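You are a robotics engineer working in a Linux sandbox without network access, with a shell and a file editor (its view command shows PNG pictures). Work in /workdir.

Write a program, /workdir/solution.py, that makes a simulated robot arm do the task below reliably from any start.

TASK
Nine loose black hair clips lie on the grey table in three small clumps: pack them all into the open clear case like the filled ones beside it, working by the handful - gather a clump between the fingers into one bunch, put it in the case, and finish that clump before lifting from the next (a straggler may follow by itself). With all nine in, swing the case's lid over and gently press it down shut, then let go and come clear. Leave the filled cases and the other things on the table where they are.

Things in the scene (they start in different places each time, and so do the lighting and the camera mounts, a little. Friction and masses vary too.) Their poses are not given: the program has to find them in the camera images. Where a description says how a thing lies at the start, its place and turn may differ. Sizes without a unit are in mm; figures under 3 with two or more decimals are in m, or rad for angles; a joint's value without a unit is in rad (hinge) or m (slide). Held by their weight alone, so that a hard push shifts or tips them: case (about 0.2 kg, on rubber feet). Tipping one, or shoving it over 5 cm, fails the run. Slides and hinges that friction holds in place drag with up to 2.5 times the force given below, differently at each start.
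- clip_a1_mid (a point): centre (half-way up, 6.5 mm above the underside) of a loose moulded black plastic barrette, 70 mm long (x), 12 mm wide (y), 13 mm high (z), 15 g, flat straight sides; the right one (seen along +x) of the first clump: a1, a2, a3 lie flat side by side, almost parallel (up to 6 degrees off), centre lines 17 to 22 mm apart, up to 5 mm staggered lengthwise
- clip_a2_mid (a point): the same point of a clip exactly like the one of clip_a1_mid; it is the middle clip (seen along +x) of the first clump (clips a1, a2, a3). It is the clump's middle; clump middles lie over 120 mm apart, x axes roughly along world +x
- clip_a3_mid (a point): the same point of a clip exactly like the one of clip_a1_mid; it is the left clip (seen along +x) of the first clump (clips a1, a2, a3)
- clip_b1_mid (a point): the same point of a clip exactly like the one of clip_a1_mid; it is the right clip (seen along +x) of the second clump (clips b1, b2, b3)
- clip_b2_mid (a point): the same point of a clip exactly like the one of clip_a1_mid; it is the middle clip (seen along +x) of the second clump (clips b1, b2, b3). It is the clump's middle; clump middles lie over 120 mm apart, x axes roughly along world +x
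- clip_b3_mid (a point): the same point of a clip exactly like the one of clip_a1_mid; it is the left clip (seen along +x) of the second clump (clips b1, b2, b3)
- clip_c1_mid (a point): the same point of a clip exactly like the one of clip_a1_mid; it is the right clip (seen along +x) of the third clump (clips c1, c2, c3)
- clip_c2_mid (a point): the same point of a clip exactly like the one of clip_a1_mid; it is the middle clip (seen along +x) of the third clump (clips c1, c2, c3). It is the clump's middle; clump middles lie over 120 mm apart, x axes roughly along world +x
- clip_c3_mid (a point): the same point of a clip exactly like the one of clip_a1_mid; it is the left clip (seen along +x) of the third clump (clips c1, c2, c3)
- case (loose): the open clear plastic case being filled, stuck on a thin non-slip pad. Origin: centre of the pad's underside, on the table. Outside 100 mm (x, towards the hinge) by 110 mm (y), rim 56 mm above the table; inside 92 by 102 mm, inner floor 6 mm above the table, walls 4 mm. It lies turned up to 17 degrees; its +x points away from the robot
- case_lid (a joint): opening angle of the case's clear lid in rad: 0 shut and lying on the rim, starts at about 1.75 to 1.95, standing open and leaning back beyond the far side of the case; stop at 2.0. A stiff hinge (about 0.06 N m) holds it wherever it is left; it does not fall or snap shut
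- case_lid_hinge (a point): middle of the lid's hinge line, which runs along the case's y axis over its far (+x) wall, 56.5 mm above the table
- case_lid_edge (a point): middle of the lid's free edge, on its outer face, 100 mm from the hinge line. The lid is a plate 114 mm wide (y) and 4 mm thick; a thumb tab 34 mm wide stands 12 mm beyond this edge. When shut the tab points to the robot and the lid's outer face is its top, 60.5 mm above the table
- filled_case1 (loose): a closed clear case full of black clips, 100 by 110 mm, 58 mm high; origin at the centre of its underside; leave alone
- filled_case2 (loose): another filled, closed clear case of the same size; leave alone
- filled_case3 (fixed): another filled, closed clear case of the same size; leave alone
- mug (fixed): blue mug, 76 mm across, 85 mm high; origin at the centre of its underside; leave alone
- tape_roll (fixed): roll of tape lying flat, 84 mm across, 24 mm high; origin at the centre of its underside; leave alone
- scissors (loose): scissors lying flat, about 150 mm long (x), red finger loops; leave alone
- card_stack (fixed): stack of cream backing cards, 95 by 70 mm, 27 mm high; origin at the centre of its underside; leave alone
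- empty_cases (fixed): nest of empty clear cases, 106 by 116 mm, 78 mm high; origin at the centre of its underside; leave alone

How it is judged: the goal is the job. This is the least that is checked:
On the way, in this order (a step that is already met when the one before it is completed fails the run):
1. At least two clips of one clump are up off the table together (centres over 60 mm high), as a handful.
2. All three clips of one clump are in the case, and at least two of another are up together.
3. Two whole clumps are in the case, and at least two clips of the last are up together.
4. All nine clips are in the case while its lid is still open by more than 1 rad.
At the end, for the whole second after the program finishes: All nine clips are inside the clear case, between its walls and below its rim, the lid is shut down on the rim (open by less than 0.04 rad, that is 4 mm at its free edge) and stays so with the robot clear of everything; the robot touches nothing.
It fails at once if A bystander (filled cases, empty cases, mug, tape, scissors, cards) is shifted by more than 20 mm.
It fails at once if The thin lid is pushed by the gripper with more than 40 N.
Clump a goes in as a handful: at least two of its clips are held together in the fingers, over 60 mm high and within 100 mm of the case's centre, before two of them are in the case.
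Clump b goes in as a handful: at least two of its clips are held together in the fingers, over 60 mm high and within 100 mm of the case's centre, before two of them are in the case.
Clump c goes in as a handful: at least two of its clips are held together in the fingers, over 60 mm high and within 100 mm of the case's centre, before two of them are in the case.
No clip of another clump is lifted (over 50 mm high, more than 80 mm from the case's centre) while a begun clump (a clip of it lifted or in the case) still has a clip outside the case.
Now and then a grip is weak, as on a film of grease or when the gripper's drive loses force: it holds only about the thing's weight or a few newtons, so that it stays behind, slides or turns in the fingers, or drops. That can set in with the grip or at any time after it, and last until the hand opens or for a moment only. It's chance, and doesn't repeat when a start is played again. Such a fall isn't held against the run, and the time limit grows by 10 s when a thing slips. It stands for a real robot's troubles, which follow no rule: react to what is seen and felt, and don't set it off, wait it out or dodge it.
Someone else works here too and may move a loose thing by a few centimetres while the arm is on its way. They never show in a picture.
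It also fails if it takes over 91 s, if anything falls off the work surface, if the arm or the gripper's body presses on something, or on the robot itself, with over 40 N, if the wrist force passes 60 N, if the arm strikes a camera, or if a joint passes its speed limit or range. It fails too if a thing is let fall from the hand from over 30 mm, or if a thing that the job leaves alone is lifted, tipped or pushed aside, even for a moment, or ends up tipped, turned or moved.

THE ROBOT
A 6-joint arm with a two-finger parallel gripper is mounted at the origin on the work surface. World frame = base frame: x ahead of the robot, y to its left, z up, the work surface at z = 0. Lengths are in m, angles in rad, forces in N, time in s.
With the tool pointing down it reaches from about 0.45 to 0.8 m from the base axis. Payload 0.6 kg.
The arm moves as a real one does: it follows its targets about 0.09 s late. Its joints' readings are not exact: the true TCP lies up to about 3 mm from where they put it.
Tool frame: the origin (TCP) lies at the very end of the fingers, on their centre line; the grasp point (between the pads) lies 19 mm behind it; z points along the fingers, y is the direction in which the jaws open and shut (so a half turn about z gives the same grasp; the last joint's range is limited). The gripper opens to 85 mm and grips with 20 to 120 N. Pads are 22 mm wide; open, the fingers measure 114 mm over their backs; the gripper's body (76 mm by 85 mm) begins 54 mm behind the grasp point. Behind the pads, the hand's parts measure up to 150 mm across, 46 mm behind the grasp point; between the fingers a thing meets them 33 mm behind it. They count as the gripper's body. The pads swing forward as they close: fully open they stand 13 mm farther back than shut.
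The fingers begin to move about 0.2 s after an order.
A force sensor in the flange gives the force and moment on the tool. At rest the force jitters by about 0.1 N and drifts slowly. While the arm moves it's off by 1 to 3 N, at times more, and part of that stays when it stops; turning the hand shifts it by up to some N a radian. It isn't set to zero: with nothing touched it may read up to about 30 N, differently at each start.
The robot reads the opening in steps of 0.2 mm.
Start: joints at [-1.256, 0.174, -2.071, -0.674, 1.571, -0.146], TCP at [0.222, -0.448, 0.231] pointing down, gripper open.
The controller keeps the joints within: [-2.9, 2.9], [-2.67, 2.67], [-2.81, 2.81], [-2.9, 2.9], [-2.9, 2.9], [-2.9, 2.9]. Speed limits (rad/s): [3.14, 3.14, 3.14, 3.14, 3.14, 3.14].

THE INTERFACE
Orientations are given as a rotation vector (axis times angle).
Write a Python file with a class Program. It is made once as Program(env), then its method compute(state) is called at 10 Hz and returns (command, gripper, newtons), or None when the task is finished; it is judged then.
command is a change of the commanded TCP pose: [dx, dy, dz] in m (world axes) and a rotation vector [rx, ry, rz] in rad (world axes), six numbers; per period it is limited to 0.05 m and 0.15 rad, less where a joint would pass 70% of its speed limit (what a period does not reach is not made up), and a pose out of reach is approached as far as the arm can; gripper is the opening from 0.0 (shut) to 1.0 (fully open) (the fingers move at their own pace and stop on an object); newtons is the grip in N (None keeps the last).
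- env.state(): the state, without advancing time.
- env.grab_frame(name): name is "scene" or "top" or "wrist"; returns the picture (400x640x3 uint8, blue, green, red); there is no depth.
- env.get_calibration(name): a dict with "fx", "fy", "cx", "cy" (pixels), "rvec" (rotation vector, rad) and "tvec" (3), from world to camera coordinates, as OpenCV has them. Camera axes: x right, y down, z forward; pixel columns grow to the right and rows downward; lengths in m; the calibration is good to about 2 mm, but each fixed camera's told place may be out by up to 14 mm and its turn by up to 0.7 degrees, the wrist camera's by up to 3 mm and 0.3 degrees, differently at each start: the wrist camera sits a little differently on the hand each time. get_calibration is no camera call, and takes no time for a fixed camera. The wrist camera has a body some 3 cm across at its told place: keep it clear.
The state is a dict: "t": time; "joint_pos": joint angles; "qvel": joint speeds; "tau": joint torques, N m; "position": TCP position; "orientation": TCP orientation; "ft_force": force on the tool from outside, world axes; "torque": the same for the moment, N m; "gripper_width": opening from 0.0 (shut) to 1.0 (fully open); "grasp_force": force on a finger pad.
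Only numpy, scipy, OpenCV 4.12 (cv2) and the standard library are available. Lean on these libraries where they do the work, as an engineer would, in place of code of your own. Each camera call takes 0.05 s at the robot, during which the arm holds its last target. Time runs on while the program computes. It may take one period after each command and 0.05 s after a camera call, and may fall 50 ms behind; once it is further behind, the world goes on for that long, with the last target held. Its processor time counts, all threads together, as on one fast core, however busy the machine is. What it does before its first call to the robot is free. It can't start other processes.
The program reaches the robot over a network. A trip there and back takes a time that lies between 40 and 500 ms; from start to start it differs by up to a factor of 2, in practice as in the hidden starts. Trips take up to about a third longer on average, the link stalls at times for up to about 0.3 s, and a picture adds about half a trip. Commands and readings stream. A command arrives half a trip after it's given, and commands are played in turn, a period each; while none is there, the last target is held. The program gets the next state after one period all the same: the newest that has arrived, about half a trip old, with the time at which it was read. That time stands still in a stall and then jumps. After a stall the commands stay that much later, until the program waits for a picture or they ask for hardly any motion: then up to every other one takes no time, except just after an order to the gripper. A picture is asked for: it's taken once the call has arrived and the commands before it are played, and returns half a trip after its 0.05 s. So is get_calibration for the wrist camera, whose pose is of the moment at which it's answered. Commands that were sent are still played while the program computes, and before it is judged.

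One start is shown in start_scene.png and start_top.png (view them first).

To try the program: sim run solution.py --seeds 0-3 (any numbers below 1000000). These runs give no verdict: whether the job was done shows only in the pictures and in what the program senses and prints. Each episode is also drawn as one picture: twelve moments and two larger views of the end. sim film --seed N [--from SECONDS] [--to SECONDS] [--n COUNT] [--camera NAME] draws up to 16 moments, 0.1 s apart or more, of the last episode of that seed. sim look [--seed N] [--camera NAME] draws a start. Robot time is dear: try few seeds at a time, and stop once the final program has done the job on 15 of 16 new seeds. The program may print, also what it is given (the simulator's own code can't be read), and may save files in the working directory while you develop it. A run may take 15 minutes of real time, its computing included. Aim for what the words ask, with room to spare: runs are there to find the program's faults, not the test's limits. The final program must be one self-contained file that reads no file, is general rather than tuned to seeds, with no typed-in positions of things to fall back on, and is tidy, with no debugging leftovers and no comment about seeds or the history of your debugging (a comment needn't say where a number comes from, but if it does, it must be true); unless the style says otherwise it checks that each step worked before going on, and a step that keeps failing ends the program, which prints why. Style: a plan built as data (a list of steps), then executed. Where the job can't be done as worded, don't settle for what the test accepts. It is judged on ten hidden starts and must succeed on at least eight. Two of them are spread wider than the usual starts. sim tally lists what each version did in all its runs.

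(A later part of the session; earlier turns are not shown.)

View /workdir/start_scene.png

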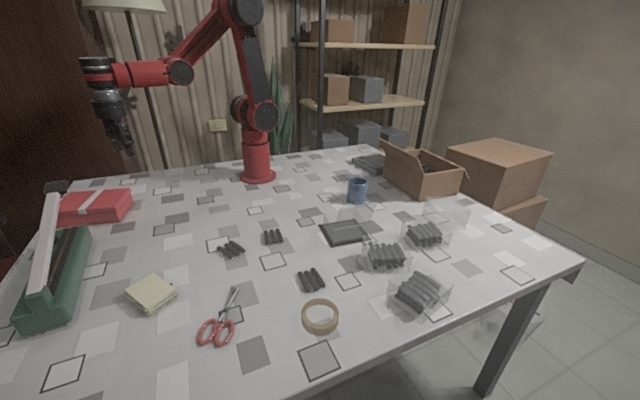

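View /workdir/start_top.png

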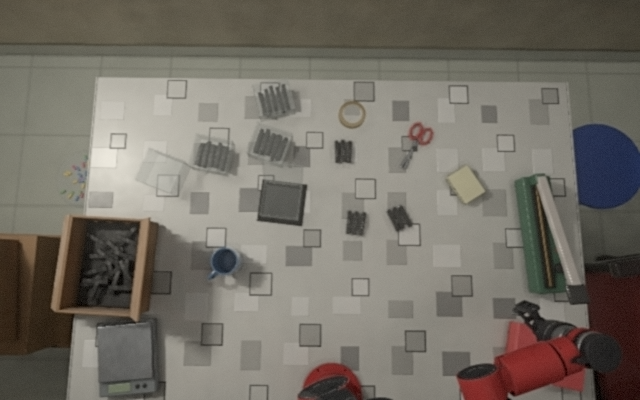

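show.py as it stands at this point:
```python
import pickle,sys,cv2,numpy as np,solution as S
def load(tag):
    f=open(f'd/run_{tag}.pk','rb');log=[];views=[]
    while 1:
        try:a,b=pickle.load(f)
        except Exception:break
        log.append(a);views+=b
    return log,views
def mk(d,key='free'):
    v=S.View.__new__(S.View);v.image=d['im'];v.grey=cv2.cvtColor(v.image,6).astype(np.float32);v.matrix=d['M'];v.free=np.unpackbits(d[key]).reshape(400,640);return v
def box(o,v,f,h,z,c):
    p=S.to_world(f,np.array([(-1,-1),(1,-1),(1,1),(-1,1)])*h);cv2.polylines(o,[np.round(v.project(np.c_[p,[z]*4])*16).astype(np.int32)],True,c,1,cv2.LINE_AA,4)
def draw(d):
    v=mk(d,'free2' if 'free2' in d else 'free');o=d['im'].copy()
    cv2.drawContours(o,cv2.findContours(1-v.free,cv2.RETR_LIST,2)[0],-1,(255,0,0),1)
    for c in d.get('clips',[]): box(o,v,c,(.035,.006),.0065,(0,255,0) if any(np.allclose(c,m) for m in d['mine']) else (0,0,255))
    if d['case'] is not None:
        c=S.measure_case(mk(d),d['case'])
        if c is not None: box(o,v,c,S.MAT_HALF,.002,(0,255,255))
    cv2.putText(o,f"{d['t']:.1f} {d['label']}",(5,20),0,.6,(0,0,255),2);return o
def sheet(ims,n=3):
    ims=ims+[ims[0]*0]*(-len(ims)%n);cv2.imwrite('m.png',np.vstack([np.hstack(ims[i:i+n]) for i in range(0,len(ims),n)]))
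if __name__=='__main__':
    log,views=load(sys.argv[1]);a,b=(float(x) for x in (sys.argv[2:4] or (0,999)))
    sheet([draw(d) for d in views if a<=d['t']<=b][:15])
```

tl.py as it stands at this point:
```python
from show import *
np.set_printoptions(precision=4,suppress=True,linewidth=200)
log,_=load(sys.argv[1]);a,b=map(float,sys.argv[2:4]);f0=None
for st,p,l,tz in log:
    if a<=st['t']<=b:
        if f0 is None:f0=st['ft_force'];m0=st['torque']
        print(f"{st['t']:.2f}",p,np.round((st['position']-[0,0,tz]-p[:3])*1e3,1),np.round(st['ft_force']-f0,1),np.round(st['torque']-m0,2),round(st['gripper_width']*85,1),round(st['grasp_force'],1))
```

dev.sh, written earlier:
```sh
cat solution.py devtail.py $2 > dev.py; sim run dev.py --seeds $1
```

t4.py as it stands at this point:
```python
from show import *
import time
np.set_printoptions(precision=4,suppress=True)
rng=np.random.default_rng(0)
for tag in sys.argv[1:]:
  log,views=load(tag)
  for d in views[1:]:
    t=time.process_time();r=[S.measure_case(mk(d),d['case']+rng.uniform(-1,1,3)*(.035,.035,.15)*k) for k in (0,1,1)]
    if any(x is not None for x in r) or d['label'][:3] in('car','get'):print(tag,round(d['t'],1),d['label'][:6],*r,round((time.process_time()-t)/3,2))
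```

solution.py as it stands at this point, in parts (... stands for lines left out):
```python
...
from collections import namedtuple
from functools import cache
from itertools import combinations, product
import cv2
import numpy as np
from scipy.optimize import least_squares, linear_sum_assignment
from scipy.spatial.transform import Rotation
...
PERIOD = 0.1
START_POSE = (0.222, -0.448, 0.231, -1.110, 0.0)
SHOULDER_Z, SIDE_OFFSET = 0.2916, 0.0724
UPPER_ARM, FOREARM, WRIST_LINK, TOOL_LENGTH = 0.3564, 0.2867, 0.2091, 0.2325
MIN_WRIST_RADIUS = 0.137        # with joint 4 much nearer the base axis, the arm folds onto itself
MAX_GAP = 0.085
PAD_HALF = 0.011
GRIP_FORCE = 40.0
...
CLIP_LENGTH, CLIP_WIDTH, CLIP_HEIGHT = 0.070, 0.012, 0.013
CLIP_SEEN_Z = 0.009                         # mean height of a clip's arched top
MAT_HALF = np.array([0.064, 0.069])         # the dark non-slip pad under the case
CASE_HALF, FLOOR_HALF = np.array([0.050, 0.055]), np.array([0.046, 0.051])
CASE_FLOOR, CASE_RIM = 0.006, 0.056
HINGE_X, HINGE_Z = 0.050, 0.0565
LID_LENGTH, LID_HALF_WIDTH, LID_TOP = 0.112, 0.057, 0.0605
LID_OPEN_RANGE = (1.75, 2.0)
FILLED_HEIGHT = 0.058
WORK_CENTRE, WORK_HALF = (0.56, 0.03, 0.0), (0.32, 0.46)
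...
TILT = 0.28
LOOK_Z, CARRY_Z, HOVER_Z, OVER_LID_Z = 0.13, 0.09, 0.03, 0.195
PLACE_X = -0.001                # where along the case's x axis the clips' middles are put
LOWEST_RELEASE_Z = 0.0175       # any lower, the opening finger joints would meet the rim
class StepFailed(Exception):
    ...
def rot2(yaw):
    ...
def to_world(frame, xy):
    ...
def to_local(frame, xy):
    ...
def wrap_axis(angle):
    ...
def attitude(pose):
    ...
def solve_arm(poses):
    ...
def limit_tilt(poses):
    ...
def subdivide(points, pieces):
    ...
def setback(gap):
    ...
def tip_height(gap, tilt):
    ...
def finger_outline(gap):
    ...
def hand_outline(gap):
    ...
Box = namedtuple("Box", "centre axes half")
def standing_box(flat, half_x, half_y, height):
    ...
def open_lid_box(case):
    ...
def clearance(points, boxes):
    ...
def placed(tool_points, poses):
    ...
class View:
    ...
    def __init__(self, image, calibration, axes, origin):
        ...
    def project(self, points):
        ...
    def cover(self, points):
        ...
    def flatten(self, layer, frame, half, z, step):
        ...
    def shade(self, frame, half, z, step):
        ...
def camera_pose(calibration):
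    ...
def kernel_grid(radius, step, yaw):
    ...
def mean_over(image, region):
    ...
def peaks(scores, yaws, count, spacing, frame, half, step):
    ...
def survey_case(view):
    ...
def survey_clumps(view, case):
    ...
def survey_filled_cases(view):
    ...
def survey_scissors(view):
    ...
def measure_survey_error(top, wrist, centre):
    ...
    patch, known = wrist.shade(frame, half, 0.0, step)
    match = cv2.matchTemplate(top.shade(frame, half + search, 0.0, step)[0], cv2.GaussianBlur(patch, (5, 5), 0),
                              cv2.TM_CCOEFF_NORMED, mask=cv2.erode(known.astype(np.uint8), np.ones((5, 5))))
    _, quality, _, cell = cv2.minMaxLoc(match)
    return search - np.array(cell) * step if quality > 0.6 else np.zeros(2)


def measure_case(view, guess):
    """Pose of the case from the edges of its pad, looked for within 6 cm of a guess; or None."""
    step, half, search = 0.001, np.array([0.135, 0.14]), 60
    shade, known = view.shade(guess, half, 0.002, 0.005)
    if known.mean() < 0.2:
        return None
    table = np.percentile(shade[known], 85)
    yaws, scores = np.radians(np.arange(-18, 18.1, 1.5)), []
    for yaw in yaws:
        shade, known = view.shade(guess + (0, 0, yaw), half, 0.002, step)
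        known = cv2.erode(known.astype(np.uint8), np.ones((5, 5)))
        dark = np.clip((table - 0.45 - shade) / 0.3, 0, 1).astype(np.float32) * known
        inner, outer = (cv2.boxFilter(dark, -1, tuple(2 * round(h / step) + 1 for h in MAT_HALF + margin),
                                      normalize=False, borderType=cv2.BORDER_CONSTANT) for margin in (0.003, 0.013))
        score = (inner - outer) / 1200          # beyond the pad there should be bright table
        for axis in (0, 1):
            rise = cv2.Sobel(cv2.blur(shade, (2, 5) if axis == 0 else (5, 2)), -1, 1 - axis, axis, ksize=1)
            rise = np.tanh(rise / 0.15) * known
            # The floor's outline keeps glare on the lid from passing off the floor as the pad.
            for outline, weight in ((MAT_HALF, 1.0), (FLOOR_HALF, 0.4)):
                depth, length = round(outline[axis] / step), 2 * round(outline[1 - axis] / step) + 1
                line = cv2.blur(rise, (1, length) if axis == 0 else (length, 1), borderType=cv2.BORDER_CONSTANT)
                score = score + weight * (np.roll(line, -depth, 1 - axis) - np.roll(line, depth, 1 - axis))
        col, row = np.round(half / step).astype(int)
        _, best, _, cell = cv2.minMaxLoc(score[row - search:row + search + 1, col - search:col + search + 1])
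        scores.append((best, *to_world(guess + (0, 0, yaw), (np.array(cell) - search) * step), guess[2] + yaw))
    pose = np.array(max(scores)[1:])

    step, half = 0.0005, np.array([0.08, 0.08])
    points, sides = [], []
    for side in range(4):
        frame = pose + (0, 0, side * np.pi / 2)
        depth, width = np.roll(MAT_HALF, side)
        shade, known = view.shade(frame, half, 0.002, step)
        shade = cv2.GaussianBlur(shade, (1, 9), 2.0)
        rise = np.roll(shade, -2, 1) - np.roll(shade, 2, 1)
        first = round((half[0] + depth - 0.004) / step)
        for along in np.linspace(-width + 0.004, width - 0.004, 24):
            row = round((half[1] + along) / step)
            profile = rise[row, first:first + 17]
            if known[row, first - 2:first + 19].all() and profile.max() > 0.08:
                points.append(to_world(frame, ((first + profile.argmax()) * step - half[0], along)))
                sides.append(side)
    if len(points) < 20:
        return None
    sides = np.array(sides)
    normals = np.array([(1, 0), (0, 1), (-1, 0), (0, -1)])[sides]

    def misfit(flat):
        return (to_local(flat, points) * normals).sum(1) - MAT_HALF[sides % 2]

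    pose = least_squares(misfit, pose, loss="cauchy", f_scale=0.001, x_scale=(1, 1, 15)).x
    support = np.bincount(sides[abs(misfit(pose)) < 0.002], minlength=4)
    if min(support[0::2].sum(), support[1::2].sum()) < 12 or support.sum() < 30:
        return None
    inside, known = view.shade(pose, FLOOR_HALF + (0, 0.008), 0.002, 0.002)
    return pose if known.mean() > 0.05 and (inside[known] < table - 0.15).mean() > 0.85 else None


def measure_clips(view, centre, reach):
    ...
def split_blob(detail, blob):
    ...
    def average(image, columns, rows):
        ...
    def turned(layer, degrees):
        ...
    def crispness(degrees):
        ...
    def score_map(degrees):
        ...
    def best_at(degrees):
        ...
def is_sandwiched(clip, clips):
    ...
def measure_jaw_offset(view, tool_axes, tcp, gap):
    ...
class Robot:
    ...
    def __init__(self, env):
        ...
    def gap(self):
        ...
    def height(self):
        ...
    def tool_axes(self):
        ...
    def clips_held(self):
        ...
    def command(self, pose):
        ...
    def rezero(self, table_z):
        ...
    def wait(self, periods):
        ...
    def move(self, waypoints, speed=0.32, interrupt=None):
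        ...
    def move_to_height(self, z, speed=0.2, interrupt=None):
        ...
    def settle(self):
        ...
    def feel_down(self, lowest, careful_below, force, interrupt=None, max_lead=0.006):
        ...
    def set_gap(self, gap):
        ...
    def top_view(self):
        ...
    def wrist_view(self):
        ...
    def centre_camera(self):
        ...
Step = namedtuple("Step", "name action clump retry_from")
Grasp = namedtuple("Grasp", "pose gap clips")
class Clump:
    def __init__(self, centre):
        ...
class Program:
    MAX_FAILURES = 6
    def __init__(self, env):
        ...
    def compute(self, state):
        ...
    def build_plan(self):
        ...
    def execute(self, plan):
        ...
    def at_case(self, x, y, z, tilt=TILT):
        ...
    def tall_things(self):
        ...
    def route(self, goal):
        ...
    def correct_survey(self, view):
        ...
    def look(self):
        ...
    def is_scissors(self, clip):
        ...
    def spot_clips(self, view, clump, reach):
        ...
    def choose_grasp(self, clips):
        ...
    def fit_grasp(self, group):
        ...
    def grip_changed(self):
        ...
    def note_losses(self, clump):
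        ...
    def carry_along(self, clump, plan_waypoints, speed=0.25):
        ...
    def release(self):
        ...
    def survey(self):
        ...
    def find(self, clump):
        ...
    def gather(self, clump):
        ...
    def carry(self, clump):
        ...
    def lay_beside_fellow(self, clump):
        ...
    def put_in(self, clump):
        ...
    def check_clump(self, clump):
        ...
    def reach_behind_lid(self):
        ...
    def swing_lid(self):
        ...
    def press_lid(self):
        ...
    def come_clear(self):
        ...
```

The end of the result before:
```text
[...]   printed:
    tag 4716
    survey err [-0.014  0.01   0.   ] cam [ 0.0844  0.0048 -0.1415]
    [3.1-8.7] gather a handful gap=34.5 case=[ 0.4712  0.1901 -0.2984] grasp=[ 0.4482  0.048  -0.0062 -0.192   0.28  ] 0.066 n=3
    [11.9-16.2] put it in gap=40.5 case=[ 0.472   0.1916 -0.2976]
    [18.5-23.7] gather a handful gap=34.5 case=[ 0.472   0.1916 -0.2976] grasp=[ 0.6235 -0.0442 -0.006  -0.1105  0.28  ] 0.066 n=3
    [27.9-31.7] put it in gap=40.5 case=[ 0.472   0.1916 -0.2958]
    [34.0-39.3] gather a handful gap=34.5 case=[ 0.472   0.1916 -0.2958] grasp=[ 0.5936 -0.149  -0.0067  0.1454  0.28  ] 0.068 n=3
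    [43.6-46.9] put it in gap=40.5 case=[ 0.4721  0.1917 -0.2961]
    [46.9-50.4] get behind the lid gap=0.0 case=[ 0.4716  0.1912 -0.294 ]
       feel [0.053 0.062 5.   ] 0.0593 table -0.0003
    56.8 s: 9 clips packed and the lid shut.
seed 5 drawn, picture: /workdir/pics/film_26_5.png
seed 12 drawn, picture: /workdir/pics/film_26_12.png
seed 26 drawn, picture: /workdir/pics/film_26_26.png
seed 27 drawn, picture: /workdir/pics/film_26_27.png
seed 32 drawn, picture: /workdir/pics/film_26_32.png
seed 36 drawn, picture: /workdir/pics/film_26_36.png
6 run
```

```bash
cd /workdir; cat > ends.py <<'E'
import sys,cv2,glob,numpy as np
from show import sheet
o=[]
for f in sys.argv[1:]:
    im=cv2.imread(f)[675:,:600][20:330,130:470];im=cv2.resize(im,(476,434),interpolation=2);cv2.putText(im,f[10:-4],(5,25),0,.8,(0,0,255),2);o.append(im)
sheet(o,4)
E
python3 ends.py pics/film_26_*.png pics/film_20_39.png pics/film_20_34.png; mv m.png m1.png; python3 show.py 5207 25 50
```

View /workdir/m1.png

View /workdir/m.png

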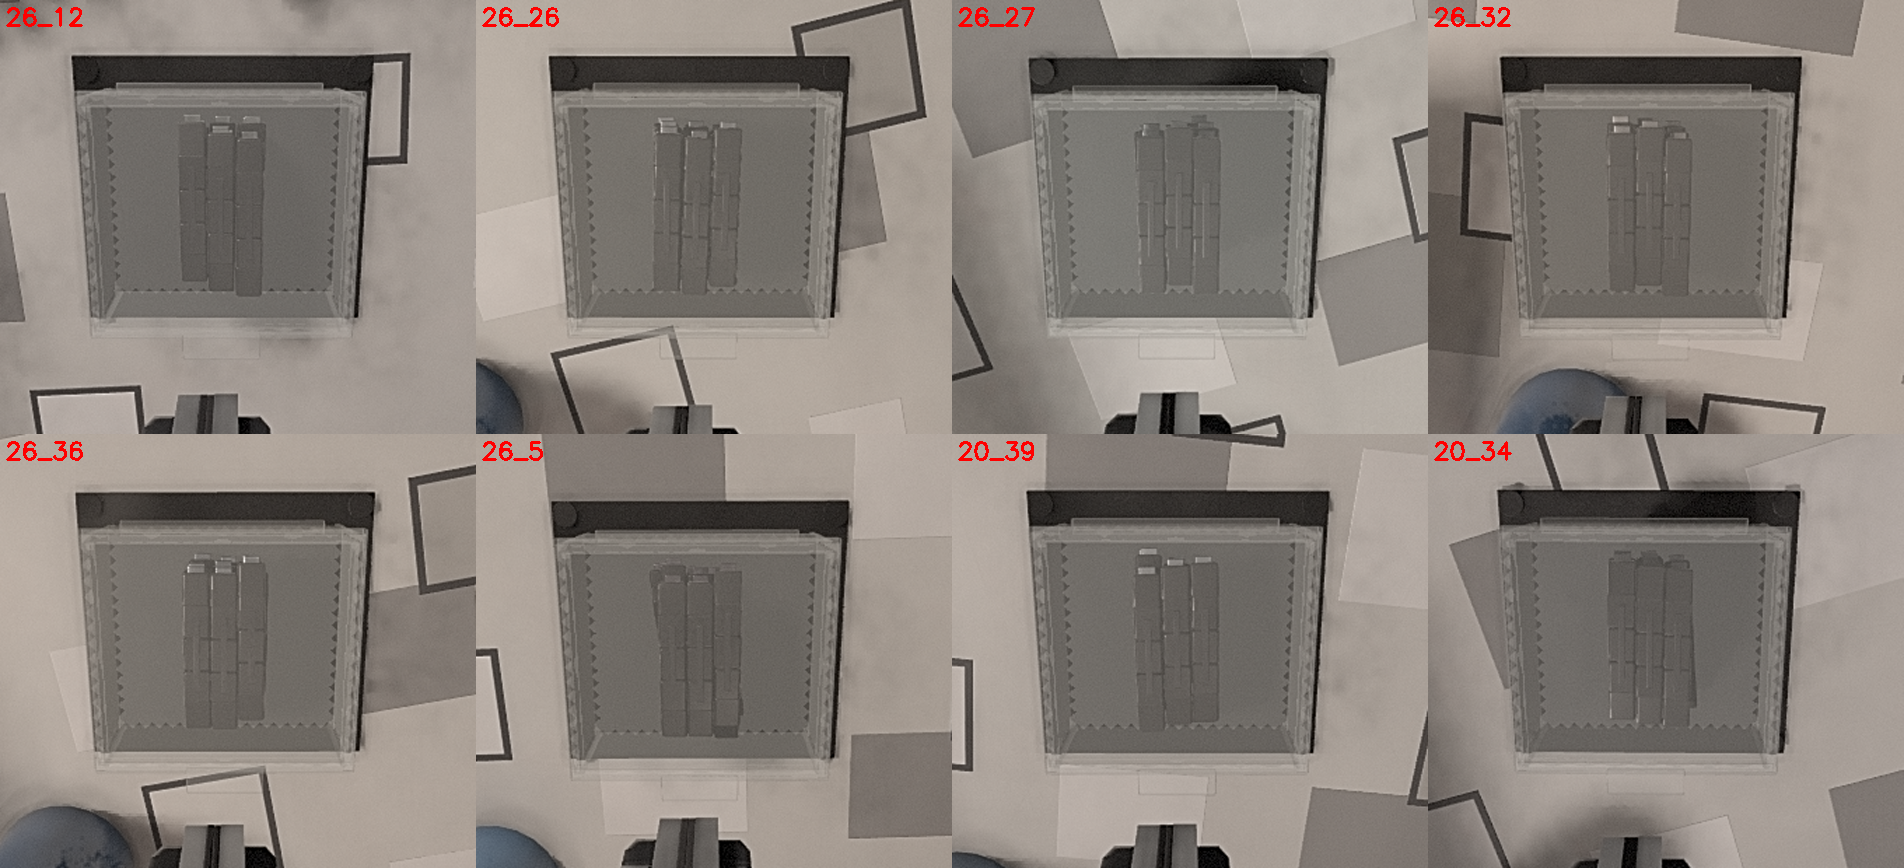

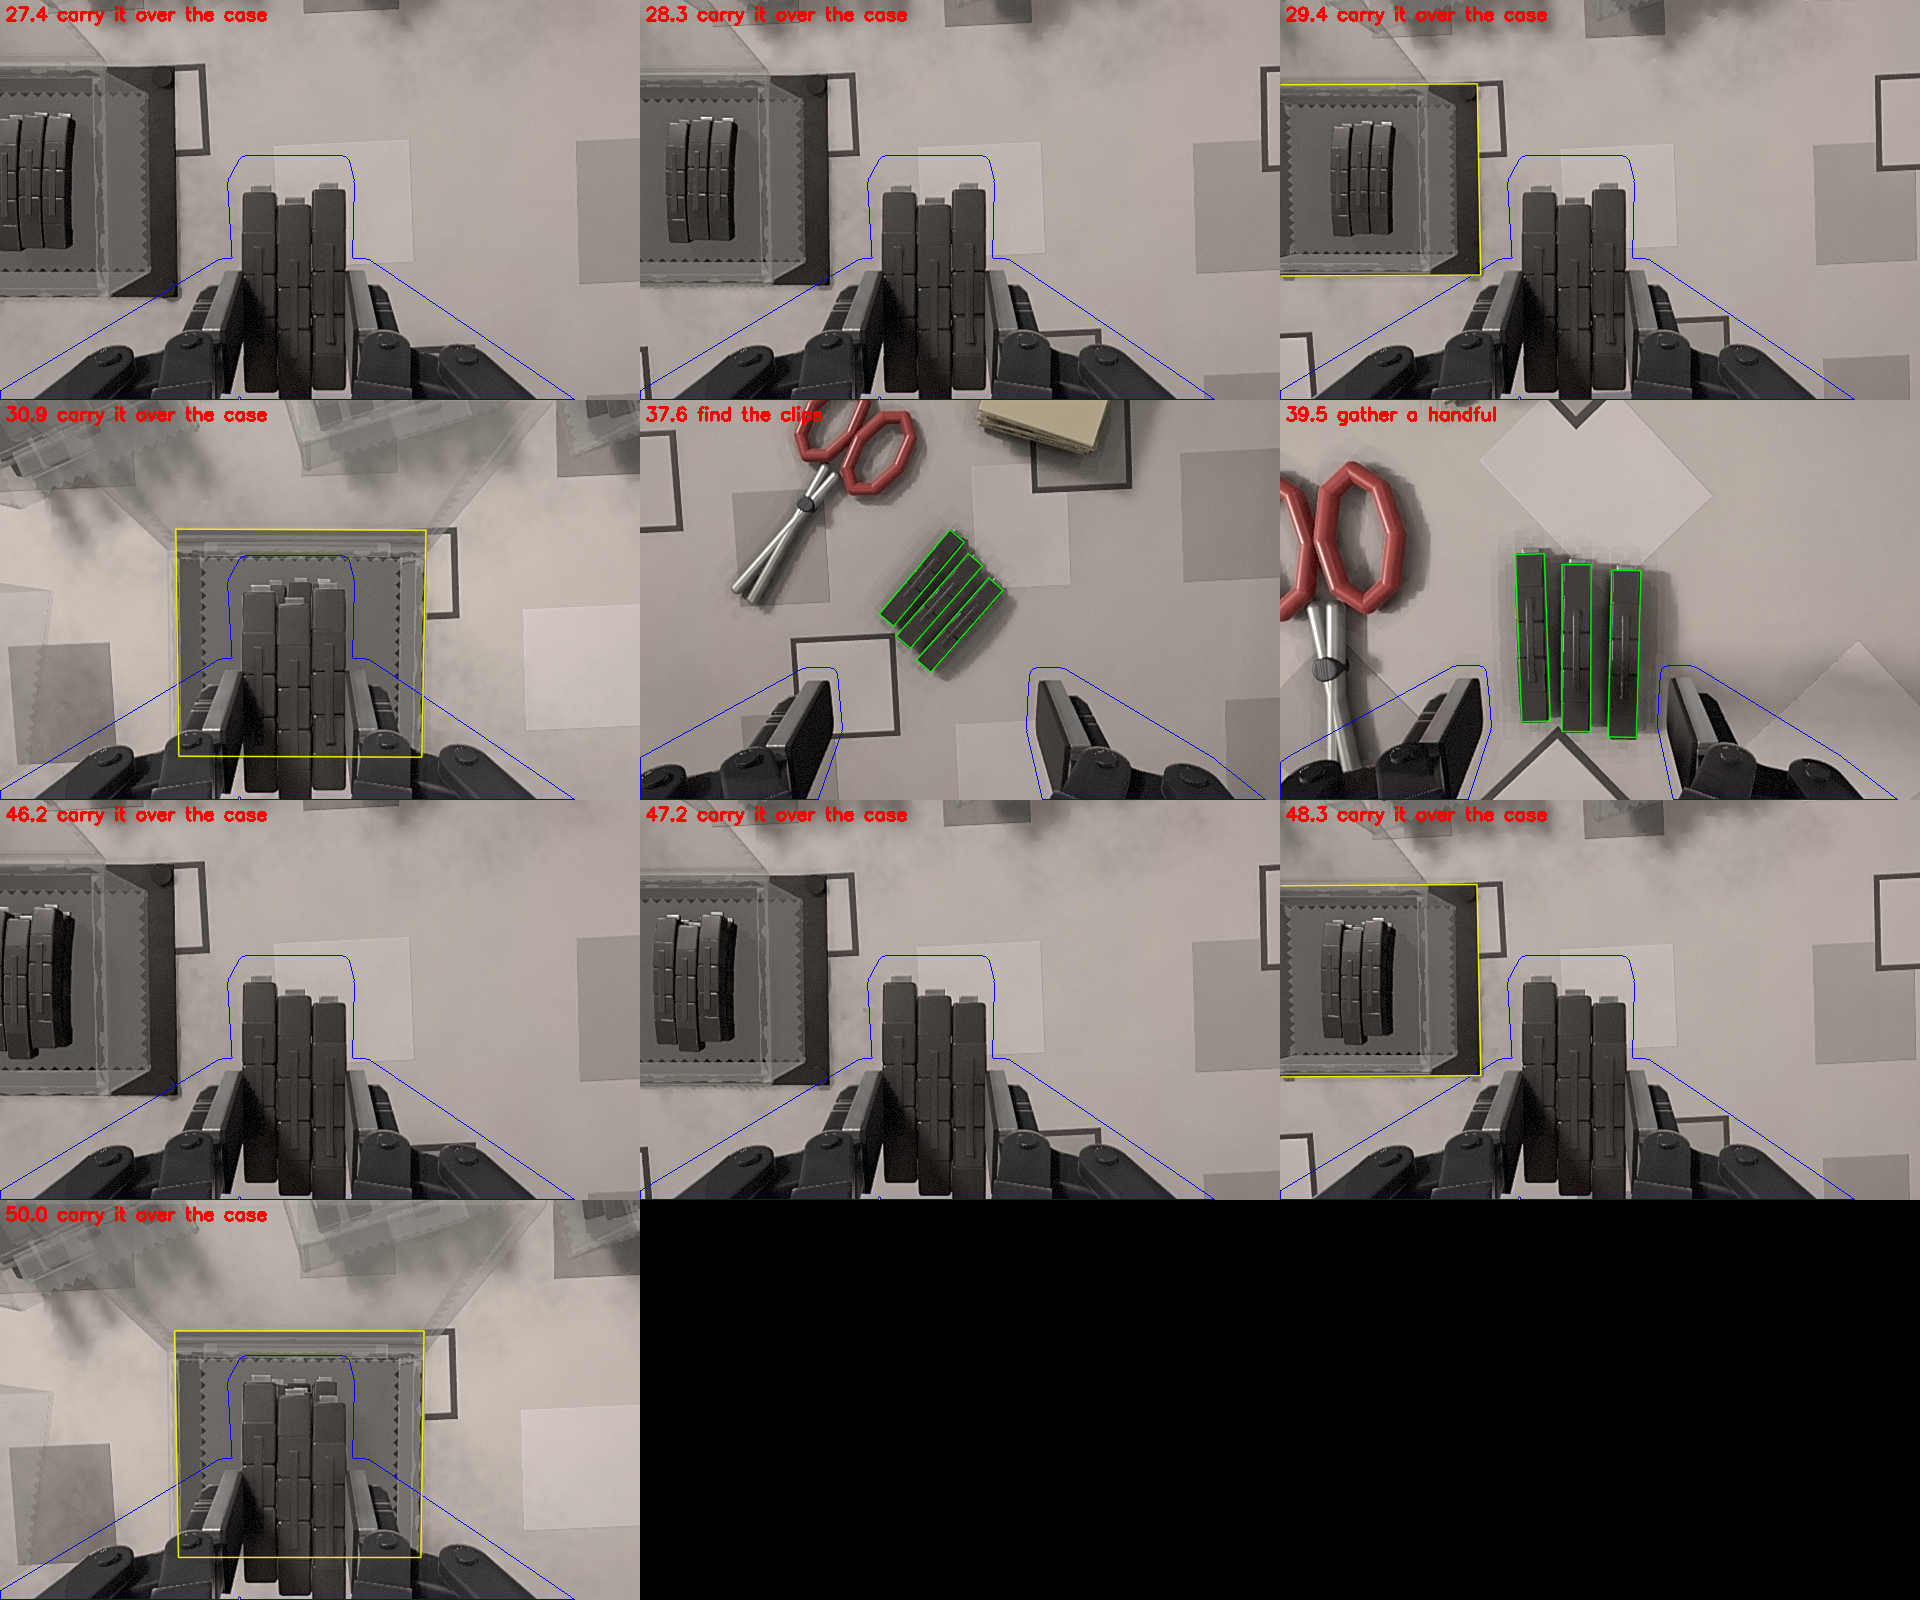

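```bash
cd /workdir; cat > t5.py <<'E'
from show import *
import glob,inspect
np.set_printoptions(precision=4,suppress=True)
src=inspect.getsource(S.measure_case).replace("    step, half = 0.0005","    dbg.append((round(max(scores)[0],2),pose-guess))\n    step, half = 0.0005").replace("    if min(support","    dbg.append(support)\n    if min(support")
S.dbg=[];exec(src,S.__dict__)
rng=np.random.default_rng(0);n=0
for f in sorted(glob.glob('d/run_*')):
  tag=f[6:-3];log,views=load(tag)
  ref=[d['case'] for d in views if d['label'][:3]=='get']
  if not ref: continue
  for d in views[1:]:
   for k in (0,1):
    S.dbg.clear();r=S.measure_case(mk(d),ref[0]+k*rng.uniform(-1,1,3)*(.035,.035,.15));n+=1
    if (r is None and d['label'][:3] in('car','get')) or (r is not None and (abs(r-ref[0])>(.004,.004,.02)).any()):print(tag,round(d['t'],1),k,d['label'][:6],r if r is None else r-ref[0],S.dbg)
print(n)
E
python3 t5.py
```

```text
4287 12.8 1 carry  [-0.014  -0.0012 -0.0071] [(1.59, array([-0.008 , -0.028 ,  0.1309])), array([16, 14,  0, 15])]
5207 10.1 0 carry  None [(2.03, array([-0.0009, -0.019 ,  0.    ])), array([16,  0, 15,  9])]
5207 10.1 1 carry  None [(2.03, array([-0.0281, -0.029 ,  0.0524])), array([16,  0, 15, 10])]
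5207 11.1 0 carry  None [(2.28, array([-0.0019, -0.0189,  0.    ])), array([20,  0, 18,  9])]
5207 11.1 1 carry  None [(2.22, array([ 0.0211, -0.0248,  0.    ])), array([18,  0, 18,  9])]
5207 11.9 1 carry  [-0.0018 -0.0194  0.0063] [(1.93, array([-0.0095, -0.0127, -0.0262])), array([24,  2, 18, 10])]
5207 27.4 0 carry  None [(2.1, array([-0.0019, -0.0189,  0.    ])), array([20,  0, 14,  9])]
5207 27.4 1 carry  None [(2.11, array([ 0.0074, -0.0242,  0.    ])), array([19,  0, 14, 10])]
5207 28.3 0 carry  None [(2.4, array([-0.0019, -0.0199,  0.    ])), array([19,  0, 17,  9])]
5207 28.3 1 carry  None [(2.39, array([-0.0282, -0.0473,  0.1571])), array([17,  0, 18, 10])]
5207 46.2 0 carry  None [(2.04, array([-0.0014, -0.02  ,  0.0262])), array([20,  0, 14, 10])]
5207 46.2 1 carry  None [(2.03, array([-0.0082, -0.0088,  0.0785])), array([20,  0, 14, 10])]
5207 47.2 0 carry  None [(2.27, array([-0.0019, -0.0189,  0.    ])), array([18,  0, 15,  9])]
5207 47.2 1 carry  None [(2.24, array([ 0.0063, -0.0242, -0.1309])), array([17,  0, 17, 10])]
7961 10.9 0 carry  None [(1.49, array([-0.0011,  0.0009,  0.    ])), array([21,  0, 16, 11])]
7961 10.9 1 carry  [-0.0099  0.0313 -0.0104] [(1.33, array([-0.0346,  0.0049,  0.    ])), array([14,  0,  6, 21])]
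276
```

```bash
cd /workdir; python3 - <<'E'
s=open('solution.py').read()
def rep(a,b):
    global s
    assert s.count(a)==1,(s.count(a),a)
    s=s.replace(a,b)
a=s.index("def measure_case");b=s.index("    step, half = 0.0005, np.array([0.08")
s=s[:a]+'''def search_case(view, guess, table):
    """The pose within 6 cm of a guess that best fits the outline of the case's pad."""
    step, half, search = 0.001, np.array([0.135, 0.14]), 60
    col, row = np.round(half / step).astype(int)
    unmoved = 0.3 * np.exp(-(np.hypot(*np.mgrid[-search:search + 1, -search:search + 1]) / 7) ** 2)

    def total(image, margin):
        size = tuple(2 * round(h / step) + 1 for h in MAT_HALF + margin)
        return cv2.boxFilter(image, -1, size, normalize=False, borderType=cv2.BORDER_CONSTANT)

    fits = []
    for turn in np.radians(np.arange(-18, 18.1, 2)):
        frame = guess + (0, 0, turn)
        shade, known = view.shade(frame, half, 0.002, step)
        known = cv2.erode(known.astype(np.uint8), np.ones((5, 5)))
        dark = np.clip((table - 0.45 - shade) / 0.3, 0, 1) * known
        bright = np.clip((shade - table + 0.3) / 0.15, 0, 1) * known
        score = -(total(dark, 0.013) - total(dark, 0.003) + total(bright, -0.002)) / 1200
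        for axis in (0, 1):
            rise = cv2.Sobel(cv2.blur(shade, (2, 5) if axis == 0 else (5, 2)), -1, 1 - axis, axis, ksize=1)
            rise = np.tanh(rise / 0.15) * known
            # The floor's outline keeps glare on the lid from passing off the floor as the pad.
            for outline, weight in ((MAT_HALF, 1.0), (FLOOR_HALF, 0.4)):
                depth, length = round(outline[axis] / step), 2 * round(outline[1 - axis] / step) + 1
                line = cv2.blur(rise, (1, length) if axis == 0 else (length, 1), borderType=cv2.BORDER_CONSTANT)
                score += weight * (np.roll(line, -depth, 1 - axis) - np.roll(line, depth, 1 - axis))
        window = score[row - search:row + search + 1, col - search:col + search + 1]
        _, best, _, cell = cv2.minMaxLoc(window + unmoved)
        fits.append((best, *to_world(frame, (np.array(cell) - search) * step), frame[2]))
    return np.array(max(fits)[1:])


def measure_case(view, guess):
    """Pose of the case from the edges of its pad, or None if too little of it is to be seen."""
    shade, known = view.shade(guess, MAT_HALF + 0.07, 0.002, 0.005)
    if known.mean() < 0.2:
        return None
    table = float(np.percentile(shade[known], 85))
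    pose = search_case(view, guess, table)

'''+s[b:]
open('solution.py','w').write(s)
t=open('t5.py').read().replace("(round(max(scores)[0],2),pose-guess)","pose-guess").replace("for k in (0,1)","for k in (0,1,1)")
open('t5.py','w').write(t)
E
python3 t5.py
```

```text
3030 12.9 0 carry  [-0.0071  0.0021  0.0027] [array([-0.0057,  0.0017,  0.    ]), array([24, 14,  0, 14])]
3030 12.9 1 carry  [-0.0072  0.0019  0.0037] [array([-0.0287,  0.0088, -0.1047]), array([24, 14,  0, 14])]
3030 12.9 1 carry  [-0.0072  0.0017  0.0063] [array([0.0283, 0.0117, 0.1396]), array([24, 13,  0, 13])]
3030 27.5 0 carry  [-0.0075  0.0023  0.0019] [array([-0.0064,  0.003 ,  0.    ]), array([24, 14,  0, 15])]
3030 27.5 1 carry  [-0.0074  0.0022  0.0037] [array([-0.0182, -0.0123,  0.1047]), array([24, 14,  0, 15])]
3030 27.5 1 carry  [-0.0075  0.002   0.0041] [array([ 0.0007, -0.0272,  0.    ]), array([24, 14,  0, 14])]
3030 42.9 0 carry  [-0.0072  0.0021  0.0037] [array([-0.0055,  0.0027,  0.    ]), array([24, 15,  0, 15])]
3030 42.9 1 carry  [-0.0072  0.0021  0.0044] [array([-0.0247, -0.0259,  0.1047]), array([24, 14,  0, 14])]
3030 42.9 1 carry  [-0.0072  0.0021  0.0028] [array([ 0.0241,  0.0325, -0.1047]), array([24, 14,  0, 14])]
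3098 12.0 1 carry  [-0.0074 -0.0014  0.0019] [array([0.0031, 0.0039, 0.    ]), array([20,  3,  0, 16])]
3098 42.4 1 carry  [-0.0071 -0.0017 -0.0012] [array([-0.0106,  0.0324, -0.0698]), array([22,  1,  0, 15])]
4716 11.9 0 carry  [-0.0077  0.0022 -0.0012] [array([-0.0067,  0.002 ,  0.    ]), array([24, 14,  0, 11])]
4716 11.9 1 carry  [-0.0078  0.002   0.0011] [array([-0.0021, -0.0171,  0.    ]), array([24, 13,  0, 11])]
4716 11.9 1 carry  [-0.0078  0.002   0.0007] [array([ 0.0159,  0.017 , -0.0349]), array([24, 12,  0, 11])]
4716 27.9 0 carry  [-0.0077  0.002   0.0006] [array([-0.0067,  0.002 ,  0.    ]), array([24, 11,  0, 14])]
4716 27.9 1 carry  [-0.0078  0.002   0.0045] [array([ 0.0072,  0.0208, -0.0349]), array([24, 12,  0, 11])]
4716 27.9 1 carry  [-0.0078  0.002   0.0033] [array([ 0.0098, -0.0228,  0.0698]), array([24, 12,  0, 14])]
4716 43.6 1 carry  [-0.0077  0.0022 -0.0005] [array([ 0.0226,  0.0149, -0.1396]), array([24, 14,  0, 11])]
4716 43.6 1 carry  [-0.0077  0.0021  0.0011] [array([-0.0047, -0.0247,  0.    ]), array([24, 13,  0, 11])]
7961 10.9 0 carry  None [array([-0.0011,  0.0009,  0.    ]), array([21,  0, 16, 11])]
7961 10.9 1 carry  None [array([-0.006 , -0.0005, -0.0349]), array([21,  0, 16, 10])]
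7961 10.9 1 carry  [-0.0099  0.0314 -0.009 ] [array([-0.0359,  0.0321,  0.0349]), array([13,  0,  6, 18])]
414
```

```bash
cd /workdir; sed -i 's/total(bright, -0.002)) \/ 1200/total(bright, (-0.025, -0.002))) \/ 1200/' solution.py; python3 t5.py
```

```text
7961 10.9 0 carry  None [array([-0.0011,  0.0009,  0.    ]), array([21,  0, 16, 11])]
7961 10.9 1 carry  None [array([-0.006 , -0.0005, -0.0349]), array([21,  0, 16, 10])]
7961 10.9 1 carry  [-0.0099  0.0314 -0.009 ] [array([-0.0359,  0.0321,  0.0349]), array([13,  0,  6, 18])]
414
```

```bash
cd /workdir; cat > drop.py <<'E'

_D=Program
class Program(_D):
    left=None
    def compute(s,st):
        r=super().compute(st)
        if r is None: return r
        if s.left is None and s.held==3 and s.label[:3] in('car','put') and TRIG(s):
            s.left=3;print('DROP at',round(st['t'],1),to_local(s.case,s.robot.pose[:2]),s.robot.pose[2])
        if s.left:
            s.left-=1;return r[0],(0.0345+0.005)/MAX_GAP,r[2]
        return r
E
mk(){ cat drop.py > drop_x.py; echo "TRIG=lambda s: $1" >> drop_x.py; }
mk "abs(to_local(s.case,s.robot.pose[:2])[1])<0.19"; bash dev.sh 7 drop_x.py
```

```text
seed 7: ran (68.65 s, 2.17 s of it while the program computed)
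  peaks (forces smoothed over 0.04 s; joint_speed as a share of its limit): {'wrist_N': 12.62, 'joint_speed': 0.45}
  printed:
    tag 5097
    survey err [-0.004  0.     0.   ] cam [ 0.0844  0.0072 -0.1415]
    [3.0-8.5] gather a handful gap=34.5 case=[ 0.428  0.222 -0.1  ] grasp=[ 0.4541 -0.0094 -0.0064  0.0466  0.28  ] 0.067 n=3
    DROP at 9.4 [ 0.0027 -0.182 ] 0.09000000000000001
    10.9 s: 3 of 3 clips slipped from the fingers
    10.9 s, clump 1: carry it over the case: the hand is empty
    12.4 s, clump 1: find the clips: there is no room for the fingers
    [13.5-18.9] gather a handful gap=34.5 case=[ 0.431   0.2251 -0.1374] grasp=[ 0.3837  0.0713 -0.009  -0.093   0.1808] 0.076 n=3
    [21.8-26.0] put it in gap=40.5 case=[ 0.4336  0.2256 -0.1331]
    [28.1-33.6] gather a handful gap=34.5 case=[ 0.4336  0.2256 -0.1331] grasp=[ 0.573  -0.0758 -0.0061  0.4771  0.28  ] 0.066 n=3
    [37.6-41.3] put it in gap=40.5 case=[ 0.4334  0.2256 -0.1356]
    [43.9-49.0] gather a handful gap=34.3 case=[ 0.4334  0.2256 -0.1356] grasp=[ 0.5114 -0.263  -0.0065 -0.1164  0.28  ] 0.068 n=3
    [53.6-56.9] put it in gap=40.3 case=[ 0.4334  0.2257 -0.1364]
    [56.9-60.4] get behind the lid gap=0.0 case=[ 0.4327  0.2261 -0.1355]
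       feel [0.053 0.062 5.   ] 0.0592 table -0.0002
    67.2 s: 9 clips packed and the lid shut.
seed 7 drawn, picture: /workdir/pics/film_27_7.png
1 run
```

```bash
cd /workdir; python3 show.py 5097 9 22;python3 tl.py 5097 9.2 11 | cut -c1-130; sim tally
```

View /workdir/m.png

```text
9.29 [ 0.4262  0.0242  0.09   -0.0047  0.2794] [ 26.6 -32.4   1.2] [0. 0. 0.] [0. 0. 0.] 34.5 43.9
9.39 [ 0.4125  0.0406  0.09   -0.0298  0.2691] [ 34.3 -41.8   1. ] [-0.3  0.8 -0.2] [ 0.01  0.02 -0.01] 34.5 43.9
9.49 [ 0.3995  0.0563  0.09   -0.0536  0.2419] [ 36.8 -44.7   0.7] [-0.3 -0.   0.3] [ 0.01  0.03 -0.01] 34.5 43.9
9.58 [ 0.3868  0.0715  0.09   -0.0768  0.1992] [ 36.6 -44.6  -0.1] [-0.1  1.7 -1. ] [0.06 0.08 0.  ] 34.5 43.9
9.69 [ 0.3785  0.0815  0.09   -0.0921  0.1664] [ 29.8 -36.7  -1. ] [-0.8  1.4 -0.8] [0.07 0.08 0.  ] 35.0 28.3
9.78 [ 0.3742  0.0867  0.09   -0.1     0.1504] [ 23.3 -28.8  -1.4] [-0.8  1.  -0.9] [0.07 0.03 0.  ] 39.6 0.0
9.88 [ 0.3742  0.0867  0.09   -0.1     0.1504] [ 10.9 -13.3  -0.6] [0.4 1.6 0.1] [ 0.11 -0.01  0.02] 39.6 0.0
9.98 [ 0.3742  0.0867  0.09   -0.1     0.1504] [ 3.7 -4.   0.6] [0.2 1.9 0. ] [ 0.12 -0.04  0.03] 39.6 0.0
10.09 [ 0.3742  0.0867  0.09   -0.1     0.1504] [0.2 0.3 1.1] [-0.1  1.5  0.4] [ 0.1  -0.04  0.04] 24.9 0.0
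10.18 [ 0.3742  0.0867  0.09   -0.1     0.1504] [-0.5  0.1  0.4] [-0.5  1.1 -0.6] [ 0.06 -0.05  0.02] 11.3 0.0
10.28 [ 0.3742  0.0867  0.09   -0.1     0.1504] [-0.6  0.1  0.2] [ 0.1  1.4 -0.3] [ 0.06 -0.06  0.02] 0.2 0.0
10.64 [ 0.3742  0.0867  0.09   -0.1     0.1504] [-0.3 -0.   0.2] [ 0.1  1.1 -0.2] [ 0.05 -0.06  0.03] 0.0 0.0
10.74 [ 0.3742  0.0867  0.09   -0.1     0.1504] [-0.2 -0.1  0.2] [ 0.2  1.3 -0.1] [ 0.05 -0.06  0.03] 0.0 0.0
10.84 [ 0.3742  0.0867  0.09   -0.1     0.1504] [-0.2 -0.1  0.2] [-0.3  1.1 -0.2] [ 0.05 -0.06  0.03] 0.0 0.0
10.93 [ 0.3728  0.0867  0.0928 -0.1     0.1433] [ 1.2 -0.1 -2.6] [0.1 1.1 0.1] [ 0.06 -0.06  0.03] 0.0 0.0
version 1, ex0.py: 1 runs, on seeds 1; peak wrist force 3 N, highest fall 0 mm, largest shift of a thing to be left alone 0 mm
version 2, ex1.py: 1 runs, on seeds 1; peak wrist force 23 N, highest fall 0 mm, largest shift of a thing to be left alone 0 mm
version 3, ex2.py: 1 runs, on seeds 1; peak wrist force 2 N, highest fall 0 mm, largest shift of a thing to be left alone 0 mm
version 4, dev.py: 1 runs, on seeds 1; peak wrist force 14 N, highest fall 2 mm, largest shift of a thing to be left alone 0 mm
version 5, dev.py: 1 runs, on seeds 6; peak wrist force 4 N, highest fall 0 mm, largest shift of a thing to be left alone 0 mm
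version 6, dev.py: 5 runs, on seeds 2,6,12,15,35; peak wrist force 5 N, highest fall 0 mm, largest shift of a thing to be left alone 0 mm
version 7, dev.py: 2 runs, on seeds 1,6; peak wrist force 33 N, highest fall 5 mm, largest shift of a thing to be left alone 0 mm
version 8, dev.py: 4 runs, on seeds 6,34,36,39; peak wrist force 14 N, highest fall 5 mm, largest shift of a thing to be left alone 0 mm
version 9, dev.py: 4 runs, on seeds 6,34,36,39; peak wrist force 15 N, highest fall 4 mm, largest shift of a thing to be left alone 0 mm
version 10, dev.py: 6 runs, on seeds 5,12,26-27,32,36; peak wrist force 17 N, highest fall 5 mm, largest shift of a thing to be left alone 0 mm
version 11, dev.py: 1 runs, on seeds 7; peak wrist force 13 N, highest fall 62 mm, largest shift of a thing to be left alone 0 mm
The program as it stands hasn't run.
```

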